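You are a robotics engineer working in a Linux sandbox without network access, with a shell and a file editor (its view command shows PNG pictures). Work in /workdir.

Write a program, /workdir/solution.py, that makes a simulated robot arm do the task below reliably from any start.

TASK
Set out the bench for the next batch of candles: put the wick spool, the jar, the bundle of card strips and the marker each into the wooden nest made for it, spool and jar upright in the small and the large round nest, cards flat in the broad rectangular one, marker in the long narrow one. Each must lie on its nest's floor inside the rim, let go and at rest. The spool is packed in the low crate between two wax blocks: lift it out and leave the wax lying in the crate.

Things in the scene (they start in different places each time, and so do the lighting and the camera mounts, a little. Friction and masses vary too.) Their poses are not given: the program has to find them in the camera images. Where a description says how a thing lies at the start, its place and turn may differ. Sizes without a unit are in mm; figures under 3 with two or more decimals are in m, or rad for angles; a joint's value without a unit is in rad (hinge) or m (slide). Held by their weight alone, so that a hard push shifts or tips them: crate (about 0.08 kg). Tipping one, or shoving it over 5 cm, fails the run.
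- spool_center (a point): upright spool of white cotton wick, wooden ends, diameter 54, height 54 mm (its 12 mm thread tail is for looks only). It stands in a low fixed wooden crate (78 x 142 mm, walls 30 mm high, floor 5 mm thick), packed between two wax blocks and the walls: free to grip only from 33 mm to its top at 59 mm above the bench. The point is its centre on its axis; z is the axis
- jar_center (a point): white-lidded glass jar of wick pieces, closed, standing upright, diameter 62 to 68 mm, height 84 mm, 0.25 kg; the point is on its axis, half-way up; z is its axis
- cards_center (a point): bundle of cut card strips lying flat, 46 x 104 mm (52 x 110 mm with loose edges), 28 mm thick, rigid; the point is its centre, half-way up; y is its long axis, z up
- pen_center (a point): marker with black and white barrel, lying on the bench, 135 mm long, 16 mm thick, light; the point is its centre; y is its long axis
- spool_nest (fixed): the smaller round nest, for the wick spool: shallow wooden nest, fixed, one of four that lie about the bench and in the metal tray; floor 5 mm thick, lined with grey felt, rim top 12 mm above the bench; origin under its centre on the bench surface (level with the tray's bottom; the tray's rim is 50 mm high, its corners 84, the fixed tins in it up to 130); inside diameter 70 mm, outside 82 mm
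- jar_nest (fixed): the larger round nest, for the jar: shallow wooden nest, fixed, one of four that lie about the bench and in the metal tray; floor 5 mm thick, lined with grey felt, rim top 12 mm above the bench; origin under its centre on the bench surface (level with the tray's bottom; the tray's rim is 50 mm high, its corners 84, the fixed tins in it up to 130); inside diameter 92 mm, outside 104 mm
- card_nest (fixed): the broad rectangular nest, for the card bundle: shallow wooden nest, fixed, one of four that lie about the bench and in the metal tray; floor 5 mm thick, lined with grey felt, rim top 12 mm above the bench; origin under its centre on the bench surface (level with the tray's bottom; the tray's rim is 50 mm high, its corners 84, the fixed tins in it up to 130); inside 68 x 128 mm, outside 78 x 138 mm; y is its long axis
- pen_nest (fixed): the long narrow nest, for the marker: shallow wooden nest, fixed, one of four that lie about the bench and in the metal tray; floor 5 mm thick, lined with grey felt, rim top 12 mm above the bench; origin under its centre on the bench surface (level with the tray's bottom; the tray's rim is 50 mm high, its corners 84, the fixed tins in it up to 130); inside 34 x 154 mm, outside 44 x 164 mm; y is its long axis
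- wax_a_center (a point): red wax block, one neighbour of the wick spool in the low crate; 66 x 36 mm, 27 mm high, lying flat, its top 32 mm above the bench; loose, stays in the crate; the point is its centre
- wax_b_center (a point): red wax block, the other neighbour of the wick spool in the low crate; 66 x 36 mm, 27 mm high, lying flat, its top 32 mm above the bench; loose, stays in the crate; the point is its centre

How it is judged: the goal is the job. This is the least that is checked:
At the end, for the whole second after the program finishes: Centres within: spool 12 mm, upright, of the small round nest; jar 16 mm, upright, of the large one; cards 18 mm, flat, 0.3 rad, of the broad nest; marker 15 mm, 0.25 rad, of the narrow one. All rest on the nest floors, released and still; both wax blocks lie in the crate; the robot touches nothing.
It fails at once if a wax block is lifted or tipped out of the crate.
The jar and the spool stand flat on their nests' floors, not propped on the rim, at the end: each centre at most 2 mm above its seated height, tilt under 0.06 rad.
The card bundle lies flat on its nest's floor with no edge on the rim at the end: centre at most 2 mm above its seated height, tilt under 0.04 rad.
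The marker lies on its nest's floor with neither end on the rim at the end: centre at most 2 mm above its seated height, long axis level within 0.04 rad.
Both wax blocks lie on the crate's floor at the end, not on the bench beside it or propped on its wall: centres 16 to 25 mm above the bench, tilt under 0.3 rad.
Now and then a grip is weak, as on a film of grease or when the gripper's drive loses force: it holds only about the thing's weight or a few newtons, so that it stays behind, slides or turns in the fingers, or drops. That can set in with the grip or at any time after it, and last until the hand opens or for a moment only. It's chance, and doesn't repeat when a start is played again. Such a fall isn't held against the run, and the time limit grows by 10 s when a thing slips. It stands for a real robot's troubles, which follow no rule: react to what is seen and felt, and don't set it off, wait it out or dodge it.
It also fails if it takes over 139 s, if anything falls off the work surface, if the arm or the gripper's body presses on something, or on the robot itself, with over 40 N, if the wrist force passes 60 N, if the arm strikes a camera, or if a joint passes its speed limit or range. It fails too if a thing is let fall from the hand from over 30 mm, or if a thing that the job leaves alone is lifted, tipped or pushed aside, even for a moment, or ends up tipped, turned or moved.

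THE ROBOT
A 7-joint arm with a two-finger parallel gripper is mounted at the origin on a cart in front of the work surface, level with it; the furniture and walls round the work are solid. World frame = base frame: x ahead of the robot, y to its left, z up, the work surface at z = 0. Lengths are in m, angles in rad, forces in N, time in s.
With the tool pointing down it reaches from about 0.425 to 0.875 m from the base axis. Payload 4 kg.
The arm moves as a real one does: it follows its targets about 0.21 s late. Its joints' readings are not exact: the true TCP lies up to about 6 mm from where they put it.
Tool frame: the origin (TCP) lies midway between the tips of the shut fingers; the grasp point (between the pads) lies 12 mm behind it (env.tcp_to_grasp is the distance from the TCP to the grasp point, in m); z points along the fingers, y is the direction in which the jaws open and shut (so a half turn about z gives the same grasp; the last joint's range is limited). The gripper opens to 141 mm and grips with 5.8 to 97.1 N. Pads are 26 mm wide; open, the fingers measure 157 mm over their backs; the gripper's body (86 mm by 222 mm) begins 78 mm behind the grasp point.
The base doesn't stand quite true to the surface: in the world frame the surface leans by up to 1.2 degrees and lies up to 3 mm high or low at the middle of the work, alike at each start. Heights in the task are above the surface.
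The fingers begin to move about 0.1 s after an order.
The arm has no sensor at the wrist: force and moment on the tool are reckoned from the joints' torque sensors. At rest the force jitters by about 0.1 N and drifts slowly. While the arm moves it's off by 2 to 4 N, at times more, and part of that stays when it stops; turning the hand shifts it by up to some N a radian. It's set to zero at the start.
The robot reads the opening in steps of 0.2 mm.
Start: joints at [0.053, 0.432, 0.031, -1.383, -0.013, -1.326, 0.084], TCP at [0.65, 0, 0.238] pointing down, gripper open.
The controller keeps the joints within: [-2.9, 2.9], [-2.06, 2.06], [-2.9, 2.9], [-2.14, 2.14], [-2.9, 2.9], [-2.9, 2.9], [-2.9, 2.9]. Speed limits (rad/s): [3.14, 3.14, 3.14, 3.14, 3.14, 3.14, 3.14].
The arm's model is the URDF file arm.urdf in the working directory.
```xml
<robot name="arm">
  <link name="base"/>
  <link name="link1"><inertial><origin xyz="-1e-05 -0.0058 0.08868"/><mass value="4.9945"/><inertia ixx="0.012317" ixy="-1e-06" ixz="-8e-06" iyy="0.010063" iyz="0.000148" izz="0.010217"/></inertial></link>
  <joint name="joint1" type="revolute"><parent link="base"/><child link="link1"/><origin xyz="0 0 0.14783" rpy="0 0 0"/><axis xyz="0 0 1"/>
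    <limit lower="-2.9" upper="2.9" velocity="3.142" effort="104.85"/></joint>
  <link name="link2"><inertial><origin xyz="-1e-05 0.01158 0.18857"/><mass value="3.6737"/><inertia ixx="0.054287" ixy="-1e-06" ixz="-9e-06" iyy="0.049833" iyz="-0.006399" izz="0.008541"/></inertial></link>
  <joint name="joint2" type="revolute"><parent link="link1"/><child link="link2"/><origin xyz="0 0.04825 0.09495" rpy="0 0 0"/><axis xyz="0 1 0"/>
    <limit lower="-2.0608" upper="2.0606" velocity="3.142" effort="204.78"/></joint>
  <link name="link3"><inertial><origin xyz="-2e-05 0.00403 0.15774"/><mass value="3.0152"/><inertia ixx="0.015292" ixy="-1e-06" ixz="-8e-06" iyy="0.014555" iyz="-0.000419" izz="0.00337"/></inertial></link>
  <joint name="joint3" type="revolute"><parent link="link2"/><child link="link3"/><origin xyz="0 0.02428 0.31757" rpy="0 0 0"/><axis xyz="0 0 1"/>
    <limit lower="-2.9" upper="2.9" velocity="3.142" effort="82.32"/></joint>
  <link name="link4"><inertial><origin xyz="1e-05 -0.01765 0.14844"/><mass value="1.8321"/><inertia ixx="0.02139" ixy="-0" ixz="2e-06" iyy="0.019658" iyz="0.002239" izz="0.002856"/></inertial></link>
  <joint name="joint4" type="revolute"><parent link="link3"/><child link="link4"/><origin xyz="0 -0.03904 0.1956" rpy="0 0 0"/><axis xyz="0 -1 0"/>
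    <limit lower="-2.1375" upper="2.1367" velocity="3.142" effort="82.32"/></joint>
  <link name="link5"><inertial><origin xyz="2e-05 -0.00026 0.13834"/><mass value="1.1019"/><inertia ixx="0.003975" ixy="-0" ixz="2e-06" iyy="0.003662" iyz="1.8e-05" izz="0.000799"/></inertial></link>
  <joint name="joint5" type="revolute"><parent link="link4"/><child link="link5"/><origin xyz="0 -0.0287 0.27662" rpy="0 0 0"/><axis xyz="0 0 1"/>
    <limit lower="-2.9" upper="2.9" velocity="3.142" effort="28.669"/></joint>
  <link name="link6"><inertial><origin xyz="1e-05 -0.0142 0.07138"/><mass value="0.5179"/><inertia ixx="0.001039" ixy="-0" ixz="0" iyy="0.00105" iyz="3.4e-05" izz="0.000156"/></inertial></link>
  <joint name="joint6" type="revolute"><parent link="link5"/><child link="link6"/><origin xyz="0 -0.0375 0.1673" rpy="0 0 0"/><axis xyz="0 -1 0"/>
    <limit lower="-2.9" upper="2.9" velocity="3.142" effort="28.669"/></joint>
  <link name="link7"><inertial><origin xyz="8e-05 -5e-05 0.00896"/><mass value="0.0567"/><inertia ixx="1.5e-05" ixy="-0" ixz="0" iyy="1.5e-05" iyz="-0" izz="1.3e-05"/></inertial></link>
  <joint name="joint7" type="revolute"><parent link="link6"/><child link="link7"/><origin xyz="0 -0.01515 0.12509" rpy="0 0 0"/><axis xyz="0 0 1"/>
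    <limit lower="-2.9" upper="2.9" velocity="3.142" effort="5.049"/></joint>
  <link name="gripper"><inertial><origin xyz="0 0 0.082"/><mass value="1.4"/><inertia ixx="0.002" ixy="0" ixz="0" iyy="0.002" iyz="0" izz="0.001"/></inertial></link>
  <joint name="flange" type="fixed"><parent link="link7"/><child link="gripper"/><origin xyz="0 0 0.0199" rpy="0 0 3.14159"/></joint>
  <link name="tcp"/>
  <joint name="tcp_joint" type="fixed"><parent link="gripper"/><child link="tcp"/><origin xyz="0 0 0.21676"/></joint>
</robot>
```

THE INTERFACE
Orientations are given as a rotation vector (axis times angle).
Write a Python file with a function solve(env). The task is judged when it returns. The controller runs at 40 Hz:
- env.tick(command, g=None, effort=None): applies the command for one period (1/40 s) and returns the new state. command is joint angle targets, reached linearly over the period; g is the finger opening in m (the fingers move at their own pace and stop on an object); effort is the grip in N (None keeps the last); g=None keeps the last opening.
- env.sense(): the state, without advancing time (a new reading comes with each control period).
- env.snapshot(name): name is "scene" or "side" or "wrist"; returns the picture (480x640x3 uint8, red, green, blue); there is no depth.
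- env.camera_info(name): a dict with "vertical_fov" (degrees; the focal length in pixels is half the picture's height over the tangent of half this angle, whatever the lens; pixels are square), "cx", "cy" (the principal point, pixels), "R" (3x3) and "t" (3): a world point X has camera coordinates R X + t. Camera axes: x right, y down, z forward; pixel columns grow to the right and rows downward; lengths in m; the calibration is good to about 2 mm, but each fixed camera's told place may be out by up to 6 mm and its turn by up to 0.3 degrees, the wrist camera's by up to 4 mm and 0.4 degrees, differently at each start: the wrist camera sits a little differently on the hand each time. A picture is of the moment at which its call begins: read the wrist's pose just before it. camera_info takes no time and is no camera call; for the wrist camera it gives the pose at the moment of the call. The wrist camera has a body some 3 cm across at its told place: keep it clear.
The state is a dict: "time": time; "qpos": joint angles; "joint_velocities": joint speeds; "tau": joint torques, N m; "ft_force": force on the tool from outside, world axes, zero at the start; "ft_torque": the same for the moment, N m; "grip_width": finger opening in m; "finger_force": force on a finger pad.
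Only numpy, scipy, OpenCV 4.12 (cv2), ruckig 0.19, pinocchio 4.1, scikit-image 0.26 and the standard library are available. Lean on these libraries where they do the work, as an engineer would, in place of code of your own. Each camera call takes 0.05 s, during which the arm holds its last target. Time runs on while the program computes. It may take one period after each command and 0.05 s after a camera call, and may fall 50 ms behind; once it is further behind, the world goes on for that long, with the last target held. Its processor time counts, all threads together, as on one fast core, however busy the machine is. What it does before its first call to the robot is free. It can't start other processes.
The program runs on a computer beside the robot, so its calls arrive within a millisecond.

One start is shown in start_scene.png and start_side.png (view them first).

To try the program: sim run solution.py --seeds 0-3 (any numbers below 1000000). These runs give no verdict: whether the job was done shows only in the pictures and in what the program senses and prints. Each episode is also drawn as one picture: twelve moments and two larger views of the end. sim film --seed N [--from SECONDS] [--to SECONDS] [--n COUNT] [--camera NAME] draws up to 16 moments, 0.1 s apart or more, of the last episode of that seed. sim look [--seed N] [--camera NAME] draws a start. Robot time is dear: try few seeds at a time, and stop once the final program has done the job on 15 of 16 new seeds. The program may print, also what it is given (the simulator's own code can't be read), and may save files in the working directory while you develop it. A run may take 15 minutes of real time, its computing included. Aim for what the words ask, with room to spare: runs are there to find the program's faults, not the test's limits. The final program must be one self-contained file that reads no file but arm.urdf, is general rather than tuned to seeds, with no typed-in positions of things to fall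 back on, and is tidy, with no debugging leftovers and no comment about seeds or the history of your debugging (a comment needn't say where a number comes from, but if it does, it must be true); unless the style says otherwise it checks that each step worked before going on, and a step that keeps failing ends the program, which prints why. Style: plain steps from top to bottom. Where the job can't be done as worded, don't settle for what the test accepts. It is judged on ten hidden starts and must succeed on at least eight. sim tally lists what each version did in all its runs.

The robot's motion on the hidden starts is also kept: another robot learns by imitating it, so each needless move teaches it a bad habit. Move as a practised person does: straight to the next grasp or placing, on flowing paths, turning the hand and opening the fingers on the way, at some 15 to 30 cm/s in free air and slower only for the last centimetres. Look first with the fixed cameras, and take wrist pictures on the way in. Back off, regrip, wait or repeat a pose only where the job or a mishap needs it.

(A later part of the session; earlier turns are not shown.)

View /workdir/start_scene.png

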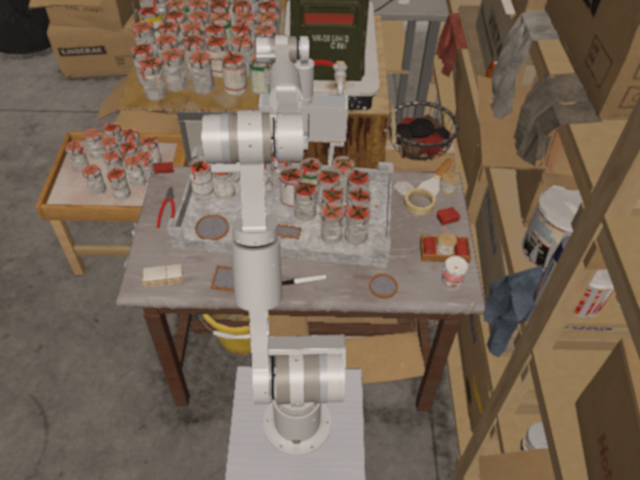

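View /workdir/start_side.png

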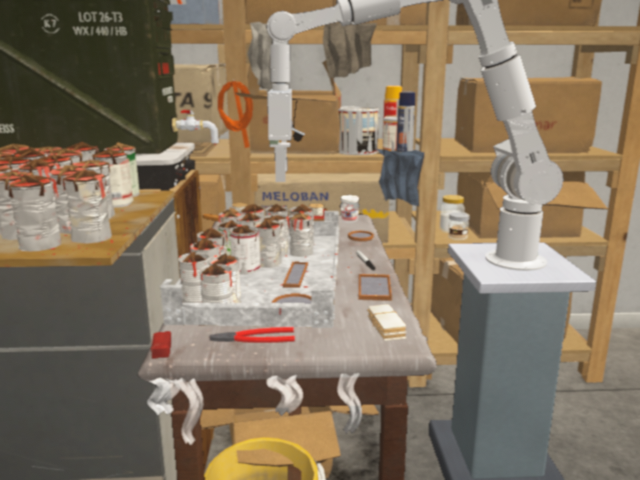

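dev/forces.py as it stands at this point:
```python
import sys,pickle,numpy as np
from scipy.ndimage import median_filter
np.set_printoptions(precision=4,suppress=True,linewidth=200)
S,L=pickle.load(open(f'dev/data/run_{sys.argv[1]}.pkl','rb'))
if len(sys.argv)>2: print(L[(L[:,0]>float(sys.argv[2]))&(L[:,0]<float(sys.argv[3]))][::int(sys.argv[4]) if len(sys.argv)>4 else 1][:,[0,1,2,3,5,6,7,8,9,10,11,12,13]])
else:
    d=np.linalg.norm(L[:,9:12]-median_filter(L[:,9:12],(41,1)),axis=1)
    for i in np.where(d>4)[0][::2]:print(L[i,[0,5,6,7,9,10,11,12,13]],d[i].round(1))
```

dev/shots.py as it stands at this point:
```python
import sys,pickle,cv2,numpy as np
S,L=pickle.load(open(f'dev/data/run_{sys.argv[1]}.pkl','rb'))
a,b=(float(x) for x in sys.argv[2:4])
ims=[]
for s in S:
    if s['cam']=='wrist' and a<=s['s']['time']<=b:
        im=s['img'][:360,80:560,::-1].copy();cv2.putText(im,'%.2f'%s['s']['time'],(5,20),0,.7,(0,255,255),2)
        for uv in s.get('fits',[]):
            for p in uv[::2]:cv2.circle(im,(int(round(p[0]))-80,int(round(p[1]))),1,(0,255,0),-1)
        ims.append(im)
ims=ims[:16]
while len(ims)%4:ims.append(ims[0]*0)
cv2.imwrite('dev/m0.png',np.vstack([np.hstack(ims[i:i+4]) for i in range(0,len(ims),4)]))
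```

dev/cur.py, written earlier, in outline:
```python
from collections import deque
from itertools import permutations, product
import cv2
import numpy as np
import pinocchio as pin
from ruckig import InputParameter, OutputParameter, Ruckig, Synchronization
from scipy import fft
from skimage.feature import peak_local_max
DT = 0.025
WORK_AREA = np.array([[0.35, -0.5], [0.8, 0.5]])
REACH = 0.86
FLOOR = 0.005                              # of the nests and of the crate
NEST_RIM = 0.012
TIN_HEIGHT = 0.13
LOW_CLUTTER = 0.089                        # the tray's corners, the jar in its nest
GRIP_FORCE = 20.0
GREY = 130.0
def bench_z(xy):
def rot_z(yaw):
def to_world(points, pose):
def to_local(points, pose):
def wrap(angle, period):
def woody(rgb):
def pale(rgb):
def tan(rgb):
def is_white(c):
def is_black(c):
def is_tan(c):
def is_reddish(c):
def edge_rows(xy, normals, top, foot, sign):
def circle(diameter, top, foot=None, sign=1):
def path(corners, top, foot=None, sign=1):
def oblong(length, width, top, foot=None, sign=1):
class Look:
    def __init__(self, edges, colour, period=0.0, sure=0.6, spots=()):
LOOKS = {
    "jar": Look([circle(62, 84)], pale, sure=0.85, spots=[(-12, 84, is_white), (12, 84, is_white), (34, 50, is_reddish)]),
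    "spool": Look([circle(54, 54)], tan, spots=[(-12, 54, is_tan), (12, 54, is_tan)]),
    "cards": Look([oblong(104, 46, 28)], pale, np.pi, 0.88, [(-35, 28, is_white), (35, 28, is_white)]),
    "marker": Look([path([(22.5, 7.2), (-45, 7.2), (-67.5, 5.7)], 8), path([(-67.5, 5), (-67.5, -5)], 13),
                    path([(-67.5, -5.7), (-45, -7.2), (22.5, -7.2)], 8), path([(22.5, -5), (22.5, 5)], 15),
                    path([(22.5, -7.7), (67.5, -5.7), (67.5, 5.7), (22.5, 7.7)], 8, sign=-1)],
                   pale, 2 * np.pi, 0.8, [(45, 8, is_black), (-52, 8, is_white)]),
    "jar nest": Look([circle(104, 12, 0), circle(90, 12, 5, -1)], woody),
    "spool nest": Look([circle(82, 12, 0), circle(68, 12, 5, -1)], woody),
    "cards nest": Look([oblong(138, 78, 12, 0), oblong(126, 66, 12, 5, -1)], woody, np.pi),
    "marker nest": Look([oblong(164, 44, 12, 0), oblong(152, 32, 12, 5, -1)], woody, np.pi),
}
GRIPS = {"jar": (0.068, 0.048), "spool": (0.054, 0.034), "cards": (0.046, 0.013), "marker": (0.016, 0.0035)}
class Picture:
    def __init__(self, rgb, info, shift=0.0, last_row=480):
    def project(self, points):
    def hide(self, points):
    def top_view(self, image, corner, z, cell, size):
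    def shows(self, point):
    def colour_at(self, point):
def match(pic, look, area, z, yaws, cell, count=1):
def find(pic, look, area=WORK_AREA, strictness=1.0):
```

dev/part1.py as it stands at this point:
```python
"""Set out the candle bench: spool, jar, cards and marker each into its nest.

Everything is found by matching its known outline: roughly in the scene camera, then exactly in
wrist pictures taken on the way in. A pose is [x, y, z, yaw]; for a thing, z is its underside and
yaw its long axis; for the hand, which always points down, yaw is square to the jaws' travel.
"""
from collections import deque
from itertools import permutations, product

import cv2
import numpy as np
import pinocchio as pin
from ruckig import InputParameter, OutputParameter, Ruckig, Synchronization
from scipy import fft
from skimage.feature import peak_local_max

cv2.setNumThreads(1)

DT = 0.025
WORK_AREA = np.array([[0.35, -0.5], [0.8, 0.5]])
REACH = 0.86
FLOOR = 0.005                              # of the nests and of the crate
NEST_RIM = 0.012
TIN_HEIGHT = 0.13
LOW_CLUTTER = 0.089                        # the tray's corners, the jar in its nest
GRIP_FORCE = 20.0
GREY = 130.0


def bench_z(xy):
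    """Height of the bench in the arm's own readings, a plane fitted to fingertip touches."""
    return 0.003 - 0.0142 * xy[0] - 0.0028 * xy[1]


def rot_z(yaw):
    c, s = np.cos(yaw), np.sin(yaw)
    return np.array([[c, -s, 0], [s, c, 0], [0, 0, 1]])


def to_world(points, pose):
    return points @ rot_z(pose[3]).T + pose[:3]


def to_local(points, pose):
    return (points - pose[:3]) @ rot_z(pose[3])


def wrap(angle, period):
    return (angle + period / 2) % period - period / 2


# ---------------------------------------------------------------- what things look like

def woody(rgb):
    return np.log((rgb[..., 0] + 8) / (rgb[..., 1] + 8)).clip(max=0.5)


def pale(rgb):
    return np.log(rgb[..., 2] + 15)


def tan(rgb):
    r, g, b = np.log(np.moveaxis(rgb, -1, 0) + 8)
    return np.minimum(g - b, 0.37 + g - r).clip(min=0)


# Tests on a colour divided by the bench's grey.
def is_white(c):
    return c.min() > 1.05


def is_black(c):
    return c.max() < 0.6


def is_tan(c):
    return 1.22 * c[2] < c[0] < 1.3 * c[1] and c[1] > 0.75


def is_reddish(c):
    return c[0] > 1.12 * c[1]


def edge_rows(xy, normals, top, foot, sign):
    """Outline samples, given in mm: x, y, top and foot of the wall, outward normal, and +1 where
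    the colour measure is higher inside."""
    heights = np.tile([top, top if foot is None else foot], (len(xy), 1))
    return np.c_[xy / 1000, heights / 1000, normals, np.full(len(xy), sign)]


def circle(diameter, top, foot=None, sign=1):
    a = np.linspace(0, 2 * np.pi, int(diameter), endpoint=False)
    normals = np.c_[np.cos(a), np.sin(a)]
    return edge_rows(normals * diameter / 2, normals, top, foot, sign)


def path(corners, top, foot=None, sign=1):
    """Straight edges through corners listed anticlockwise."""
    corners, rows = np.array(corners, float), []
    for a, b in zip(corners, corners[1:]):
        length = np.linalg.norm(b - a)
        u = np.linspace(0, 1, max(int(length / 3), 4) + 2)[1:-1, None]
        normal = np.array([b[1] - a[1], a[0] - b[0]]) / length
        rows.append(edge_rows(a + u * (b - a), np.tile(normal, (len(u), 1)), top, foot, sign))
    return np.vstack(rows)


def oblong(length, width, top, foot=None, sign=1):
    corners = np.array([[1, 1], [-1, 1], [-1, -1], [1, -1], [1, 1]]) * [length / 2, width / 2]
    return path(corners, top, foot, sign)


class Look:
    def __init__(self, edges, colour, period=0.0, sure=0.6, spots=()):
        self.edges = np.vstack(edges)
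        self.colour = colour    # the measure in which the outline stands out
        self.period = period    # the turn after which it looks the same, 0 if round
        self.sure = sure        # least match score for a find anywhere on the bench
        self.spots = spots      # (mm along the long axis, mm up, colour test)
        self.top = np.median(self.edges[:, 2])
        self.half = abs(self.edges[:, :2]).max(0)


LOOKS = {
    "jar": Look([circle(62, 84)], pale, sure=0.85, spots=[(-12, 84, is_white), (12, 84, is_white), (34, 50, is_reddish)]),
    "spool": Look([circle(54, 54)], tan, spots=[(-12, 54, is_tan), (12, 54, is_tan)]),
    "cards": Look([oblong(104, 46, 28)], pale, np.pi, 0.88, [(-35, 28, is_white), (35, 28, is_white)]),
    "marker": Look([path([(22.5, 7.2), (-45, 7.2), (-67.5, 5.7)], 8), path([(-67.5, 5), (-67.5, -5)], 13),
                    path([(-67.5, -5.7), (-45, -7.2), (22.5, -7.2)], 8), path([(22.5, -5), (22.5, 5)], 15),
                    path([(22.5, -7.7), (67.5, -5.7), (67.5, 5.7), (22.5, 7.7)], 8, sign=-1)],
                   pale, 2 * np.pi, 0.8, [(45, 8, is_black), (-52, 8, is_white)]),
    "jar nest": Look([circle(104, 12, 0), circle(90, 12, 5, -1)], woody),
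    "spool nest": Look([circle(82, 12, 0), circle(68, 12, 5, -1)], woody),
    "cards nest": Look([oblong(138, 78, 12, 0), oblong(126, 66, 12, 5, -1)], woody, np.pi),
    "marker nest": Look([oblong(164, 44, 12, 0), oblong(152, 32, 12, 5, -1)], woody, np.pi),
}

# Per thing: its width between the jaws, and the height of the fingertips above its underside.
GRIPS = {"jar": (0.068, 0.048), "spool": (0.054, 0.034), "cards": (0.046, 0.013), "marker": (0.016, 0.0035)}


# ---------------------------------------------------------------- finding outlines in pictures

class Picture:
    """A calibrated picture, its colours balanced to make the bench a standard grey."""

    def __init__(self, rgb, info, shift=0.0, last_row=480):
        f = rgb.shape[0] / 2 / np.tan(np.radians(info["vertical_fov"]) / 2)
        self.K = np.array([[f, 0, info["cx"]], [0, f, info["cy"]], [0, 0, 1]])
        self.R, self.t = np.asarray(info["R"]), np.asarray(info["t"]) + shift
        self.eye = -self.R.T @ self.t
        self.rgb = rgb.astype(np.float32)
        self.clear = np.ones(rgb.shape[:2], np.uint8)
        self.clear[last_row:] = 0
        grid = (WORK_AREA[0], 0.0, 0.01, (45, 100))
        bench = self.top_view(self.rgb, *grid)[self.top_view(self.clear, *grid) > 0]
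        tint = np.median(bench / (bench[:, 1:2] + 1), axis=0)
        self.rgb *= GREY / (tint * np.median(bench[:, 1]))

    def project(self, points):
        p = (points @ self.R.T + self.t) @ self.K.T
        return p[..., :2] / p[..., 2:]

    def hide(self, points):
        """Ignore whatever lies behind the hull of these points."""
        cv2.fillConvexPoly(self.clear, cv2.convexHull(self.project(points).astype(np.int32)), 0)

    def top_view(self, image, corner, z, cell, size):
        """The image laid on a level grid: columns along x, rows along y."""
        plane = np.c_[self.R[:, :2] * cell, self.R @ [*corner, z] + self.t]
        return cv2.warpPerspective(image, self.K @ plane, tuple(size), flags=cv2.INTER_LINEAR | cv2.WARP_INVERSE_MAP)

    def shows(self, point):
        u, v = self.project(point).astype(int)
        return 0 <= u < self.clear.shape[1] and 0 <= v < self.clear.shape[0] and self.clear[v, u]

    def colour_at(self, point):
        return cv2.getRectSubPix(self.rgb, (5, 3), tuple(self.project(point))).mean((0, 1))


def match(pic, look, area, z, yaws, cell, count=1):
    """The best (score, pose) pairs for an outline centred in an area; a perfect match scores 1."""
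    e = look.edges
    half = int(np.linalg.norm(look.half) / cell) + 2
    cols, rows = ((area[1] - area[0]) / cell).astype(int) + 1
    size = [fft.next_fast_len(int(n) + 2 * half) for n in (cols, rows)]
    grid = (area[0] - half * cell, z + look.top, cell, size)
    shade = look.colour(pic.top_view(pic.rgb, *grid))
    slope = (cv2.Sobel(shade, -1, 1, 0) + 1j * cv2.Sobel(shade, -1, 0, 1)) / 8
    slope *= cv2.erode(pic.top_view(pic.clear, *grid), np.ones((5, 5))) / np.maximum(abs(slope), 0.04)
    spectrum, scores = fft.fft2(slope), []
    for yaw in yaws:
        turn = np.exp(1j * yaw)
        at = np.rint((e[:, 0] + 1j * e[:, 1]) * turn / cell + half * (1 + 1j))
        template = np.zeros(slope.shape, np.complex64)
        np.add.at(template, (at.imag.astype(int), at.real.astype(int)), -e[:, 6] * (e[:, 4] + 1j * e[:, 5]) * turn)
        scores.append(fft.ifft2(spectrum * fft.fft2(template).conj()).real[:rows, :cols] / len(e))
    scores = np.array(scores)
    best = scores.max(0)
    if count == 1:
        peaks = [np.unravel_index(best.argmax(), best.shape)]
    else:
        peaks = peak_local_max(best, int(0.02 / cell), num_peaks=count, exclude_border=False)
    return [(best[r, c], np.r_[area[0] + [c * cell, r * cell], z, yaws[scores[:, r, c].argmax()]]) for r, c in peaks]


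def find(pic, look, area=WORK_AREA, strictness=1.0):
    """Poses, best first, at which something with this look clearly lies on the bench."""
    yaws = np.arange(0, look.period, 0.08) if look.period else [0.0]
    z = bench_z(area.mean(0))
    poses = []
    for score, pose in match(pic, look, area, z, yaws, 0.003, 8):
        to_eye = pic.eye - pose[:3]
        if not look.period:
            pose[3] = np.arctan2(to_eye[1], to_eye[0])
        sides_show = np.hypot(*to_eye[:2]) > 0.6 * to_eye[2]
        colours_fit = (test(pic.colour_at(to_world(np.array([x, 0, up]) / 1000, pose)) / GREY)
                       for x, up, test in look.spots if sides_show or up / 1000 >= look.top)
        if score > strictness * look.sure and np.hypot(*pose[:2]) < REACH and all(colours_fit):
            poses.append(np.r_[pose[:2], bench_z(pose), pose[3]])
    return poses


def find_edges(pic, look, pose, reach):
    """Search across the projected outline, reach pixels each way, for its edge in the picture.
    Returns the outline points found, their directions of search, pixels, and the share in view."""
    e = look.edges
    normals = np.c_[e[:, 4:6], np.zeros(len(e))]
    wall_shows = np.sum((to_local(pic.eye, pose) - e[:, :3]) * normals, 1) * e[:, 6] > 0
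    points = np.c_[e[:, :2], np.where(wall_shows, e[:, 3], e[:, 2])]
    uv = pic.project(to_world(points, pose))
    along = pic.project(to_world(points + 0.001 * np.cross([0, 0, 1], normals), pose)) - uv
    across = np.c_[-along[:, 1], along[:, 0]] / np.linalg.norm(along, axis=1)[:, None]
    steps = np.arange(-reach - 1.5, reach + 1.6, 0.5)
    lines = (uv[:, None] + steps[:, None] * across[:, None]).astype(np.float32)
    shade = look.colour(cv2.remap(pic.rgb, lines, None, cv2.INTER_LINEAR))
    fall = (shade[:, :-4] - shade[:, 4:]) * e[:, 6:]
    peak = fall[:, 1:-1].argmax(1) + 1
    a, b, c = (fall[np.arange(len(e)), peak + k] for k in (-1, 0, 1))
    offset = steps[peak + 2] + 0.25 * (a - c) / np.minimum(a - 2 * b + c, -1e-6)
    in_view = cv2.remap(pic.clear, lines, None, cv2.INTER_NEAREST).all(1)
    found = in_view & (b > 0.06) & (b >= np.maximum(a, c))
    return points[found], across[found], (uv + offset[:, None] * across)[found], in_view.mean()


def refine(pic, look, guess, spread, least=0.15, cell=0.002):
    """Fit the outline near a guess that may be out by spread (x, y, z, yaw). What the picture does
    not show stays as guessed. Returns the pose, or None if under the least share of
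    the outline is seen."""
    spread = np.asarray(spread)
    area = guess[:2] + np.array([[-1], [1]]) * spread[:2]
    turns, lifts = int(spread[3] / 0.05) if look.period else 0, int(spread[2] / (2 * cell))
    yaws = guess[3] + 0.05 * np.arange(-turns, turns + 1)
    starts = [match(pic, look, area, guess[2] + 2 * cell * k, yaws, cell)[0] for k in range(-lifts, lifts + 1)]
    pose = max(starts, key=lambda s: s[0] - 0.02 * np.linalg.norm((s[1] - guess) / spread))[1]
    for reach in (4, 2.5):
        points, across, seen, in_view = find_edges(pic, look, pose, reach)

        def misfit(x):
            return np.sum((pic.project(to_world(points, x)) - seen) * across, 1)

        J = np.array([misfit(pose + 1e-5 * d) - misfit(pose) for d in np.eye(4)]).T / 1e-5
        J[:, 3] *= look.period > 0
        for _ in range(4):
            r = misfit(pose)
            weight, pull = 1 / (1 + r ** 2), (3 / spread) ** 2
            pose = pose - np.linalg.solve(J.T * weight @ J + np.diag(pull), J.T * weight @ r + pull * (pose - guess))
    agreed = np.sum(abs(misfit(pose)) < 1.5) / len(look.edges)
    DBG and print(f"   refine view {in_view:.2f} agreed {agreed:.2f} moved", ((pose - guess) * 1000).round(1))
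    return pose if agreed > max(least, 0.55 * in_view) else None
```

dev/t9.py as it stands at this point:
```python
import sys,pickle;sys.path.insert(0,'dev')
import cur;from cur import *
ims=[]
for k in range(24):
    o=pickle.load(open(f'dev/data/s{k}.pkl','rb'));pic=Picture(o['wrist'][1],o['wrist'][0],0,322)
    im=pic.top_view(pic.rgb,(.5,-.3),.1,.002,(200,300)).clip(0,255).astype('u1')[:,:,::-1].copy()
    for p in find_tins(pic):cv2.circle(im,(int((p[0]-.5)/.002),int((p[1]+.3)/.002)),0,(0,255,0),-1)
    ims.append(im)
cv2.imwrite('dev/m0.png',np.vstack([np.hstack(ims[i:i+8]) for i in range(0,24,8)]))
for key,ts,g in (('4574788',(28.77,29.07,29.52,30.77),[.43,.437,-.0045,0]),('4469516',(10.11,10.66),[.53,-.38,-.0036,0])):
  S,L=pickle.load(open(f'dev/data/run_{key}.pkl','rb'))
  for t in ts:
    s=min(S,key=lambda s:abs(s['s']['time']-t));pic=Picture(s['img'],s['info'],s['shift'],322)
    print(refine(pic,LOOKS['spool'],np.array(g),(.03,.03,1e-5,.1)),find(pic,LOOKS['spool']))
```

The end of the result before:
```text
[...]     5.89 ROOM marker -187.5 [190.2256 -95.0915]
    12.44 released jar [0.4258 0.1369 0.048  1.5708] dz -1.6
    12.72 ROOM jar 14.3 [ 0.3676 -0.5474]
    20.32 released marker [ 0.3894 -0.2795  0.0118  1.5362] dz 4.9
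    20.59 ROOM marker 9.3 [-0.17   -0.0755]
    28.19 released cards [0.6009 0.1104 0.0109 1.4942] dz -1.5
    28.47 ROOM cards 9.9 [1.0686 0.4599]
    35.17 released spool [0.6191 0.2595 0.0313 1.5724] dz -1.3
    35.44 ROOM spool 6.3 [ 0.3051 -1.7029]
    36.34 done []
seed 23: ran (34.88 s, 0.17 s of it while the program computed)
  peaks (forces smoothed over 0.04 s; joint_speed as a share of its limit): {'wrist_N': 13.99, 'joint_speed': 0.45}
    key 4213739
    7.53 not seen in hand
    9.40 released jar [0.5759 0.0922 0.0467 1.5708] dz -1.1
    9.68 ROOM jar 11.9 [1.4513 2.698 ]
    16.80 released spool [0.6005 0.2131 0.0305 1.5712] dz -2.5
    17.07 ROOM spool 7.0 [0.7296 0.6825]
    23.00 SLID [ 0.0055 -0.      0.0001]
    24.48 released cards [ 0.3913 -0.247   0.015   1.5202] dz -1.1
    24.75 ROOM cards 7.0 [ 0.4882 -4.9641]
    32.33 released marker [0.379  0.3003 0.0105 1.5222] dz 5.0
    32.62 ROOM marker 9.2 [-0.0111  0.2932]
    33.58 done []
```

```bash
cd /workdir; python dev/forces.py 4372536 3.7 5.4 3;python dev/forces.py 4372536 25.4 27.7 4; python dev/forces.py 4550127 4.1 5.0 2; awk '/^seed 7: ran/,/^seed 8: ran/' dev/out.txt | grep -E "found|gripped|released"; awk '/^seed 23: ran/,0' dev/out.txt | grep -A3 -E "in hand (jar|cards)"; python dev/shots.py 4213739 7 9.8; mv dev/m0.png dev/m1.png;  python dev/shots.py 4213739 22 25; python -c "
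import cv2,numpy as np;cv2.imwrite('dev/m0.png',np.vstack([cv2.imread('dev/m1.png'),cv2.imread('dev/m0.png')]))"
```

View /workdir/dev/m0.png

```text
[[ 3.7083  0.418   0.3513  0.044   0.4182  0.351   0.0469  1.5705 -3.2073 -1.2005 -1.6843  0.088   0.    ]
 [ 3.7833  0.418   0.3513  0.044   0.4182  0.351   0.0456  1.5703 -2.9953 -1.0296 -1.4319  0.088   0.    ]
 [ 3.9083  0.418   0.3513  0.044   0.4182  0.351   0.0446  1.5703 -3.0976 -0.7371 -1.4377  0.087   0.    ]
 [ 3.9833  0.418   0.3513  0.044   0.4182  0.351   0.0444  1.5703 -3.091  -0.6958 -1.3889  0.0793  0.    ]
 [ 4.0583  0.418   0.3513  0.044   0.4182  0.351   0.0443  1.5702 -3.0556 -0.6962 -1.3581  0.0692  0.    ]
 [ 4.1333  0.418   0.3513  0.0441  0.4182  0.351   0.0442  1.5697 -3.482  -0.7865 -0.6228  0.0644 20.0003]
 [ 4.2083  0.418   0.3513  0.0446  0.4182  0.351   0.0442  1.5697 -3.4515 -0.8693 -0.5375  0.0644 19.9999]
 [ 4.2833  0.418   0.3513  0.0472  0.4182  0.351   0.0442  1.5707 -3.4652 -0.6116 -0.9825  0.0642 19.6938]
 [ 4.3583  0.418   0.3513  0.0531  0.4182  0.351   0.0442  1.5694 -3.4646 -1.0635 -1.0183  0.0637 19.9989]
 [ 4.4333  0.418   0.3513  0.0629  0.4182  0.351   0.0443  1.5696 -3.0019 -0.6618 -4.0086  0.0637 20.0008]
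 [ 4.5083  0.418   0.3513  0.0761  0.4159  0.3493  0.0476  1.5691 -3.6917 -0.7305 -4.4297  0.0635 19.9687]
 [ 4.5833  0.418   0.3513  0.0913  0.4153  0.3485  0.0562  1.5692 -3.1405 -1.1689 -3.7583  0.0624 19.9957]
 [ 4.6583  0.4185  0.3511  0.1069  0.4159  0.3491  0.0676  1.5693 -3.2901 -0.0133 -3.653   0.0626 20.0002]
 [ 4.7333  0.4211  0.3501  0.1216  0.4163  0.3495  0.081   1.5697 -4.8698 -0.5699 -1.3368  0.0576  0.    ]
 [ 4.8083  0.4269  0.3479  0.1339  0.4175  0.3503  0.0955  1.5709 -3.2803  0.7818 -0.9065  0.0362  0.    ]
 [ 4.8833  0.4357  0.3453  0.1443  0.4198  0.35    0.1096  1.5715 -3.593   0.535  -0.67    0.023   0.    ]
 [ 4.9583  0.446   0.3435  0.1542  0.4242  0.3487  0.1225  1.5704 -3.8302 -0.1604 -1.4699  0.0307  0.    ]
 [ 5.0333  0.4562  0.3435  0.1639  0.4309  0.3468  0.1341  1.5704 -2.9932 -0.6373 -1.9952  0.0408  0.    ]
 [ 5.1083  0.465   0.344   0.1721  0.4393  0.3452  0.1448  1.5701 -2.0346 -1.0986 -1.214   0.0513  0.    ]
 [ 5.1833  0.4708  0.3445  0.1774  0.4485  0.3444  0.1547  1.5698 -1.9496 -0.5254 -2.0376  0.062   0.    ]
 [ 5.2583  0.4728  0.3451  0.1796  0.4572  0.344   0.1633  1.5689 -2.0458  0.1518 -1.7748  0.0727  0.    ]
 [ 5.3333  0.4708  0.3456  0.18    0.4654  0.3435  0.1702  1.5663 -2.0258  0.1188 -0.9869  0.0834  0.    ]]
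[[25.4083  0.5777  0.0227  0.1557  0.5772 -0.0315  0.1572  1.611  -2.6331 -0.4305 -1.5533  0.046  19.9713]
 [25.5583  0.5791  0.0611  0.1557  0.5779  0.0103  0.1572  1.5993 -1.8975 -0.6037 -2.186   0.046  19.9713]
 [25.6583  0.5795  0.0796  0.1557  0.5771  0.0384  0.1571  1.5954 -2.8559 -0.8195 -1.8617  0.046  19.9713]
 [25.7583  0.5799  0.0912  0.1551  0.5778  0.063   0.1581  1.5931 -2.6788  0.0954 -1.2834  0.0458 19.896 ]
 [25.8583  0.5803  0.096   0.1511  0.5779  0.0805  0.1582  1.59   -1.5148 -0.4409 -0.897   0.046   3.9502]
 [25.9583  0.5807  0.0963  0.1406  0.5779  0.091   0.1561  1.5872 -1.8385  0.3124 -1.1288  0.0458 20.    ]
 [26.1083  0.5813  0.0955  0.1159  0.5834  0.0964  0.146   1.5808 -2.0267  0.7488 -0.9893  0.0458 20.    ]
 [26.2083  0.5816  0.0956  0.0983  0.5834  0.0964  0.1324  1.5773 -1.9939 -0.2976 -1.612   0.0458 19.9998]
 [26.3083  0.5816  0.0956  0.0825  0.5813  0.0963  0.1157  1.5744 -2.6934 -0.2744 -2.5563  0.0458 20.    ]
 [26.4083  0.5816  0.0956  0.0685  0.5815  0.0964  0.0994  1.5726 -2.0176 -0.6308 -1.3098  0.0458 20.0001]
 [26.5083  0.5816  0.0956  0.0563  0.5815  0.0964  0.084   1.5718 -2.2467  0.211  -2.1998  0.0458 20.0002]
 [26.6083  0.5816  0.0956  0.046   0.5817  0.0963  0.0701  1.5714 -1.8886 -0.4355 -1.463   0.0458 20.0001]
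 [26.7083  0.5816  0.0956  0.0376  0.5817  0.0961  0.0578  1.571  -2.1232 -0.5631 -1.7937  0.0458 20.    ]
 [26.8083  0.5816  0.0956  0.031   0.5817  0.0959  0.0474  1.5707 -2.0521 -1.2735 -1.9998  0.0458 19.9999]
 [26.9083  0.5816  0.0956  0.0263  0.5817  0.0957  0.0389  1.5705 -1.9391 -1.212  -1.5698  0.0458 20.    ]
 [27.0083  0.5816  0.0956  0.0227  0.5816  0.0956  0.0323  1.5704 -1.8044 -0.7726 -1.6812  0.0458 19.9998]
 [27.1083  0.5816  0.0956  0.0192  0.5817  0.0956  0.0274  1.5703 -1.8242 -0.769  -1.6782  0.0458 20.    ]
 [27.2083  0.5816  0.0956  0.0157  0.5818  0.0956  0.0232  1.5703 -1.8123 -1.2213 -1.8219  0.0458 20.    ]
 [27.3083  0.5816  0.0956  0.0136  0.5817  0.0956  0.0195  1.5703 -2.2988 -1.2881 -1.9495  0.0458 20.    ]
 [27.4083  0.5816  0.0956  0.0128  0.582   0.0954  0.0176  1.5729 -4.7761 -0.8134 13.2893  0.0458 20.0302]
 [27.5083  0.5816  0.0956  0.0137  0.5832  0.0958  0.0155  1.5733 -2.6722 -0.5849 -2.4896  0.0489  0.    ]
 [27.6083  0.5816  0.0956  0.0164  0.5828  0.0957  0.014   1.5725 -2.5861 -1.2351 -1.9689  0.058   0.    ]]
[[ 4.1167  0.5777 -0.3774 -0.0008  0.5777 -0.3776 -0.0002  1.4593  8.627   1.9336 -0.3628  0.035   0.    ]
 [ 4.1667  0.5777 -0.3774 -0.0008  0.5777 -0.3776 -0.0004  1.4593  8.6103  1.9794 -0.3739  0.0302  0.    ]
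 [ 4.2167  0.5777 -0.3774 -0.0008  0.5777 -0.3776 -0.0005  1.4593  8.5479  2.1318 -0.3796  0.0239  0.    ]
 [ 4.2667  0.5777 -0.3774 -0.0008  0.5777 -0.3776 -0.0006  1.4593  8.6332  2.0996 -0.3784  0.0171  0.    ]
 [ 4.3167  0.5777 -0.3774 -0.0008  0.5777 -0.3776 -0.0006  1.4593  8.7545  2.1699  0.0928  0.0151 19.9871]
 [ 4.3667  0.5777 -0.3774 -0.0006  0.5777 -0.3776 -0.0006  1.4593  8.732   2.077   0.0578  0.0151 19.9844]
 [ 4.4167  0.5777 -0.3774  0.0003  0.5777 -0.3776 -0.0006  1.4593  8.7965  2.0527  0.1237  0.0151 19.9841]
 [ 4.4667  0.5777 -0.3774  0.0023  0.5777 -0.3776 -0.0006  1.4592  8.5435  2.1866  0.4984  0.0142 15.1519]
 [ 4.5167  0.5777 -0.3774  0.0058  0.5777 -0.3776 -0.0006  1.4593  8.805   1.7714 -0.0091  0.0145  4.2886]
 [ 4.5667  0.5777 -0.3774  0.011   0.5777 -0.3776 -0.0006  1.4593  8.8312  1.8989 -0.2485  0.0145  3.5502]
 [ 4.6167  0.5777 -0.3774  0.018   0.5774 -0.3774 -0.0006  1.4593  8.8003  1.8437 -0.3815  0.0145  3.4673]
 [ 4.6667  0.5777 -0.3774  0.0266  0.5766 -0.377   0.0004  1.4593  9.5     1.5639 -1.6035  0.0144  3.4339]
 [ 4.7167  0.5777 -0.3774  0.0364  0.5751 -0.3763  0.0039  1.4592  8.599   2.4929 -1.4364  0.0136  3.4049]
 [ 4.7667  0.5777 -0.3774  0.0468  0.5738 -0.3758  0.0101  1.4574  5.918   3.7842 -0.5413  0.0088  0.1284]
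 [ 4.8167  0.5776 -0.3774  0.0576  0.5744 -0.3763  0.0177  1.4561  8.8008  2.6995 -1.6016  0.0031  0.    ]
 [ 4.8667  0.5771 -0.3771  0.0687  0.5752 -0.3768  0.0268  1.4571  8.6847  2.3211 -1.2206  0.0011  0.    ]
 [ 4.9167  0.5761 -0.3768  0.0805  0.5758 -0.3773  0.0367  1.4571  8.7068  1.8895 -0.3134  0.0017  0.    ]
 [ 4.9667  0.575  -0.3765  0.0929  0.5762 -0.3775  0.0469  1.4572  8.1811  1.9362  0.0514  0.0064  0.    ]]
    0.07 found jar [ 0.476  -0.317  -0.0029  2.902 ]
    0.07 found spool [ 0.425   0.409   0.0008 -2.7395]
    0.12 found cards [ 0.443   0.007  -0.0033  1.44  ]
    0.18 found spool nest [ 0.644   0.262  -0.0069 -2.9076]
    0.18 found cards nest [ 0.398  -0.182  -0.0021  1.52  ]
    3.98 gripped spool 0.053544 20.017493069171906 [0.4259 0.4028 0.035  1.5709]
    7.38 released spool [0.651  0.2564 0.0309 1.5724] dz -1.4
    11.41 gripped cards 0.046 19.98818278312683 [0.4419 0.0026 0.0099 1.3973]
    14.66 released cards [ 0.4011 -0.1873  0.0142  1.5064] dz -1.8
    21.46 found jar nest [ 0.418   0.1728 -0.0034 -2.9343]
    23.86 gripped jar 0.065136 20.008539532427676 [ 0.4741 -0.3208  0.0453  1.5701]
    28.16 released jar [0.421  0.173  0.0488 1.5708] dz -1.0
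    28.51 found marker [ 0.514  -0.3909 -0.0032  1.12  ]
    33.16 gripped marker 0.015088 20.083445104428108 [ 0.5091 -0.3885  0.0005  1.0696]
    37.66 released marker [0.5875 0.0819 0.0081 1.5939] dz 5.0
    7.10 in hand jar [ 0.0001  0.     -0.0482  0.    ]
       refine view 0.31 agreed 0.26 moved [ 0.8  2.3 -1.8  0. ]
    7.10 update jar nest False
       refine view 1.00 agreed 0.95 moved [ 1.8 -0.1 -0.   0. ]
    7.53 in hand jar [ 0.0001  0.     -0.0482  0.    ]
       refine view 0.31 agreed 0.16 moved [-2.   0.8  1.2  0. ]
    7.53 not seen in hand
    7.53 update jar nest False
--
    22.60 in hand cards [-0.      0.     -0.0132  0.    ]
       refine view 0.38 agreed 0.38 moved [ 0.4  0.6  0.2 -2. ]
    22.60 update cards nest False
       refine view 0.00 agreed 0.00 moved [0. 0. 0. 0.]
    23.00 in hand cards [-0.      0.     -0.0132  0.    ]
       refine view 0.40 agreed 0.38 moved [ 0.6  5.5  0.1 -4.3]
    23.00 SLID [ 0.0055 -0.      0.0001]
    23.00 update cards nest False
```

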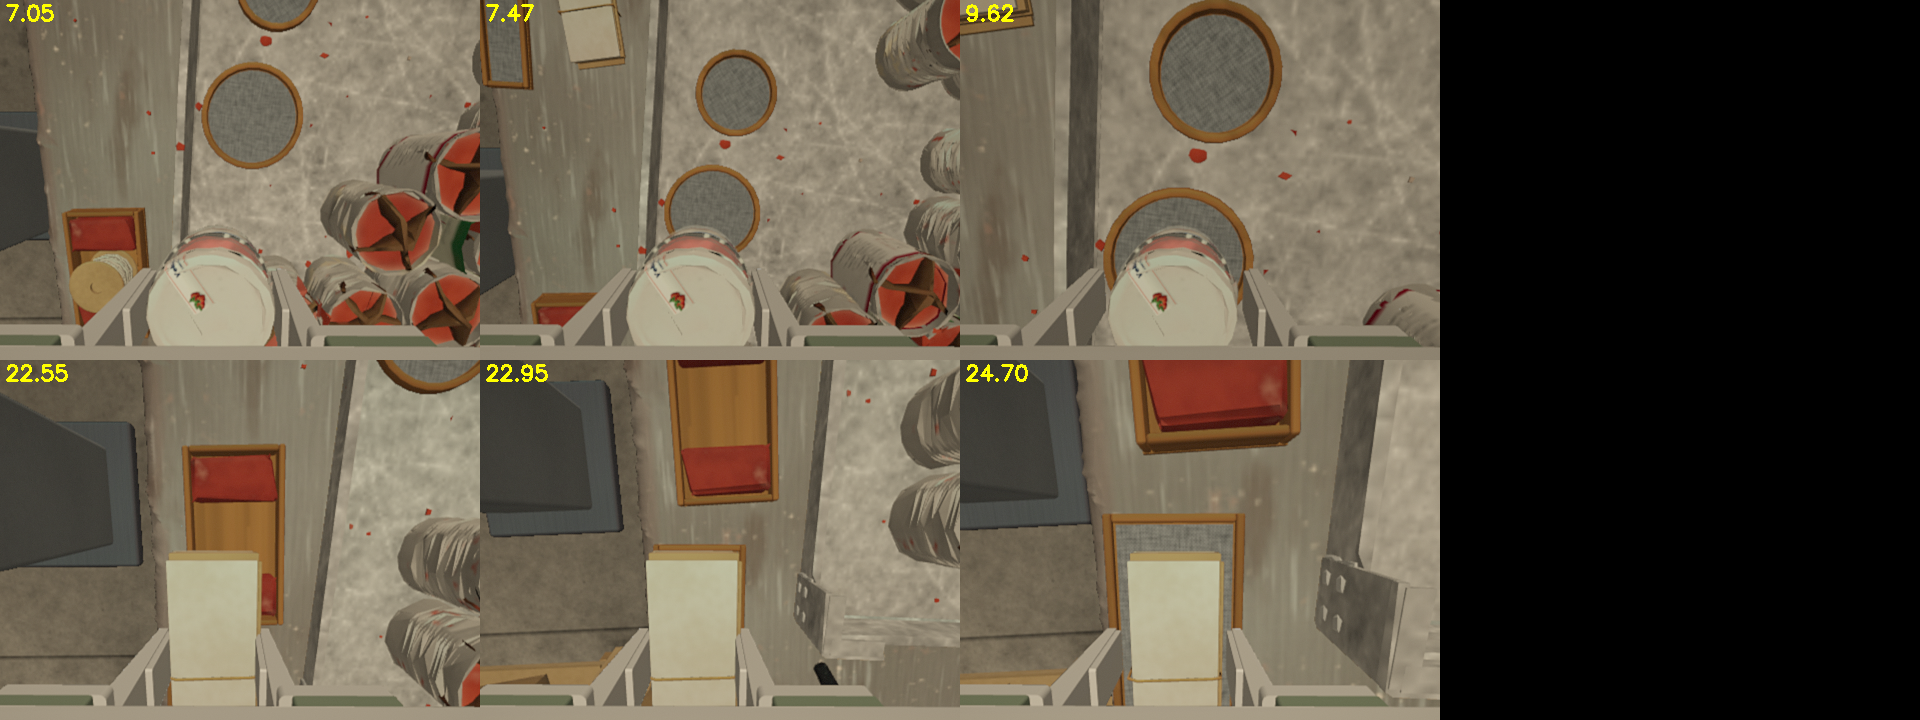

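```bash
cd /workdir; python - <<'E'
s=open('dev/part1.py').read()
s=s.replace('''def tan(rgb):''','''def bright(rgb):
    return np.log(rgb[..., 2].clip(min=0.9 * GREY))


def tan(rgb):''').replace("circle(62, 84)], pale","circle(62, 84, 76)], bright").replace("oblong(104, 46, 28)], pale","oblong(104, 46, 28)], bright")
open('dev/part1.py','w').write(s)
E
cat dev/part1.py dev/part2.py dev/dbg.py > dev/cur.py
cat > dev/t11.py <<'E'
import sys,pickle,glob;sys.path.insert(0,'dev')
import cur;from cur import *
cur.DBG=0
np.set_printoptions(precision=3)
for k in range(24):
    o=pickle.load(open(f'dev/data/s{k}.pkl','rb'));P={c:Picture(o[c][1],o[c][0],0,322 if c=='wrist' else 480) for c in ('scene','side','wrist')};t=''
    for n,l in LOOKS.items():
        if 'nest' not in n:
            if n in('jar','cards'):t+=' %s %s'%(n,[round(float(s),2) for s,p in match(P['scene'],l,WORK_AREA,-.004,np.arange(0,l.period,.08) if l.period else [0],.003,2)])
            continue
        if find(P['scene'],l) or find(P['wrist'],l):continue
        t+=' | '+n+' '+str([(round(float(s),2),p[[0,1,3]]) for s,p in match(P['side'],l,WORK_AREA,-.004,np.arange(0,l.period,.08) if l.period else [0],.003,2)])
    print(k,t.replace('array',''))
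E
python dev/t11.py
cat > dev/t12.py <<'E'
# replay in-hand fits on saved runs
import sys,pickle,glob,os;sys.path.insert(0,'dev')
import cur;from cur import *
cur.DBG=0;np.set_printoptions(precision=1)
for foot in (84,76,70):
 LOOKS['jar']=Look([circle(62,84,foot)],bright);out={'jar':[],'cards':[]}
 for f in sorted(glob.glob('dev/data/run_*'),key=os.path.getmtime)[-10:]:
  for s in pickle.load(open(f,'rb'))[0]:
    w=s['s']['grip_width']
    if s['cam']!='wrist' or s['s']['finger_force']<10 or s['hand'][2]<.06:continue
    n='jar' if w>.06 else 'cards' if abs(w-.046)<.002 else None
    if not n:continue
    pic=Picture(s['img'],s['info'],s['shift'],322);h=s['hand']
    for side in (-1, 1): pic.hide(to_world(box((-0.014, 0.014), side * np.array([w/2,w/2+.011]), (0, 0.09)),h))
    g=h-[0,0,GRIPS[n][1],0];p=refine(pic,LOOKS[n],g,(.006,.006,.009,.04))
    out[n].append(to_local(p[:3],g)*1000 if p is not None else np.full(3,np.nan))
 for n,v in out.items():v=np.array(v);print(foot,n,len(v),np.isnan(v[:,0]).sum(),np.nanmean(v,0),np.nanstd(v,0),np.nanmin(v,0),np.nanmax(v,0))
E
python dev/t12.py
```

```text
0  jar [0.99, 0.8] cards [0.98, 0.74] | spool nest [(0.82, ([0.425, 0.214, 0.   ])), (0.57, ([ 0.776, -0.227,  0.   ]))]
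1  jar [0.99, 0.83] cards [0.98, 0.8] | cards nest [(0.7, ([0.407, 0.166, 1.6  ])), (0.45, ([ 0.671, -0.38 ,  1.6  ]))]
2  jar [0.99, 0.82] cards [0.98, 0.75] | spool nest [(0.79, ([0.455, 0.199, 0.   ])), (0.48, ([ 0.779, -0.215,  0.   ]))]
3  jar [1.0, 0.87] cards [0.98, 0.8] | spool nest [(0.5, ([ 0.779, -0.278,  0.   ])), (0.42, ([0.581, 0.13 , 0.   ]))]
4  jar [1.0, 0.95] cards [0.98, 0.79] | marker nest [(0.8, ([0.419, 0.106, 1.52 ])), (0.56, ([ 0.623, -0.347,  1.6  ]))]
5  jar [1.0, 0.88] cards [0.85, 0.8] | jar nest [(0.75, ([0.407, 0.19 , 0.   ])), (0.27, ([0.701, 0.205, 0.   ]))]
6  jar [1.0, 0.99] cards [0.98, 0.8] | jar nest [(0.75, ([0.425, 0.16 , 0.   ])), (0.24, ([0.584, 0.088, 0.   ]))]
7  jar [1.0, 0.86] cards [0.98, 0.81] | jar nest [(0.78, ([0.422, 0.193, 0.   ])), (0.24, ([ 0.788, -0.26 ,  0.   ]))]
8  jar [0.99, 0.96] cards [0.98, 0.8] | jar nest [(0.7, ([0.422, 0.136, 0.   ])), (0.26, ([0.587, 0.097, 0.   ]))]
9  jar [1.0, 0.98] cards [0.98, 0.82]
10  jar [0.99, 0.8] cards [0.98, 0.77] | spool nest [(0.79, ([0.419, 0.193, 0.   ])), (0.46, ([ 0.776, -0.245,  0.   ]))]
11  jar [1.0, 0.85] cards [0.98, 0.77] | cards nest [(0.47, ([ 0.62 , -0.437,  1.6  ])), (0.39, ([ 0.665, -0.317,  1.6  ]))]
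12  jar [1.0, 0.89] cards [0.98, 0.78] | marker nest [(0.78, ([0.416, 0.178, 1.52 ])), (0.58, ([ 0.62 , -0.356,  1.6  ]))]
13  jar [0.92, 0.85] cards [0.99, 0.8] | jar nest [(0.69, ([0.419, 0.13 , 0.   ])), (0.28, ([ 0.401, -0.227,  0.   ]))]
14  jar [0.99, 0.83] cards [0.98, 0.79]
15  jar [0.96, 0.87] cards [0.98, 0.8]
16  jar [1.0, 0.91] cards [0.98, 0.8] | marker nest [(0.71, ([0.434, 0.181, 1.76 ])), (0.52, ([ 0.617, -0.362,  1.6  ]))]
17  jar [1.0, 0.84] cards [0.97, 0.78] | marker nest [(0.82, ([0.446, 0.229, 1.36 ])), (0.49, ([ 0.614, -0.38 ,  1.6  ]))]
18  jar [1.0, 0.82] cards [0.97, 0.79] | marker nest [(0.87, ([0.428, 0.196, 1.36 ])), (0.55, ([ 0.617, -0.32 ,  1.6  ]))]
19  jar [0.99, 0.85] cards [0.98, 0.79]
20  jar [0.99, 0.82] cards [0.98, 0.77] | jar nest [(0.73, ([0.428, 0.103, 0.   ])), (0.32, ([0.626, 0.148, 0.   ]))]
21  jar [1.0, 0.92] cards [0.98, 0.8] | cards nest [(0.48, ([ 0.599, -0.41 ,  1.6  ])), (0.47, ([ 0.671, -0.38 ,  1.6  ]))]
22  jar [1.0, 0.85] cards [0.99, 0.81] | spool nest [(0.74, ([0.413, 0.199, 0.   ])), (0.5, ([ 0.773, -0.245,  0.   ]))]
23  jar [0.99, 0.79] cards [0.98, 0.71]
84 jar 20 0 [-0.5 -0.3 -0.7] [0.7 0.3 0.5] [-1.2 -0.9 -1.8] [2.3 0.7 0.5]
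84 cards 21 0 [ 0.5 -0.3 -0.5] [0.4 0.3 1.2] [-0.2 -1.3 -1.7] [1.5 0.  3.9]
76 jar 20 2 [-1.8 -0.1  2. ] [0.8 0.2 0.6] [-2.6 -0.6  0.1] [1.  0.2 2.8]
76 cards 21 0 [ 0.5 -0.3 -0.5] [0.4 0.3 1.2] [-0.2 -1.3 -1.7] [1.5 0.  3.9]
70 jar 20 17 [-0.7 -0.4  0.9] [0.7 0.1 0.7] [-1.6 -0.5 -0.1] [-0.1 -0.2  1.6]
70 cards 21 0 [ 0.5 -0.3 -0.5] [0.4 0.3 1.2] [-0.2 -1.3 -1.7] [1.5 0.  3.9]
```

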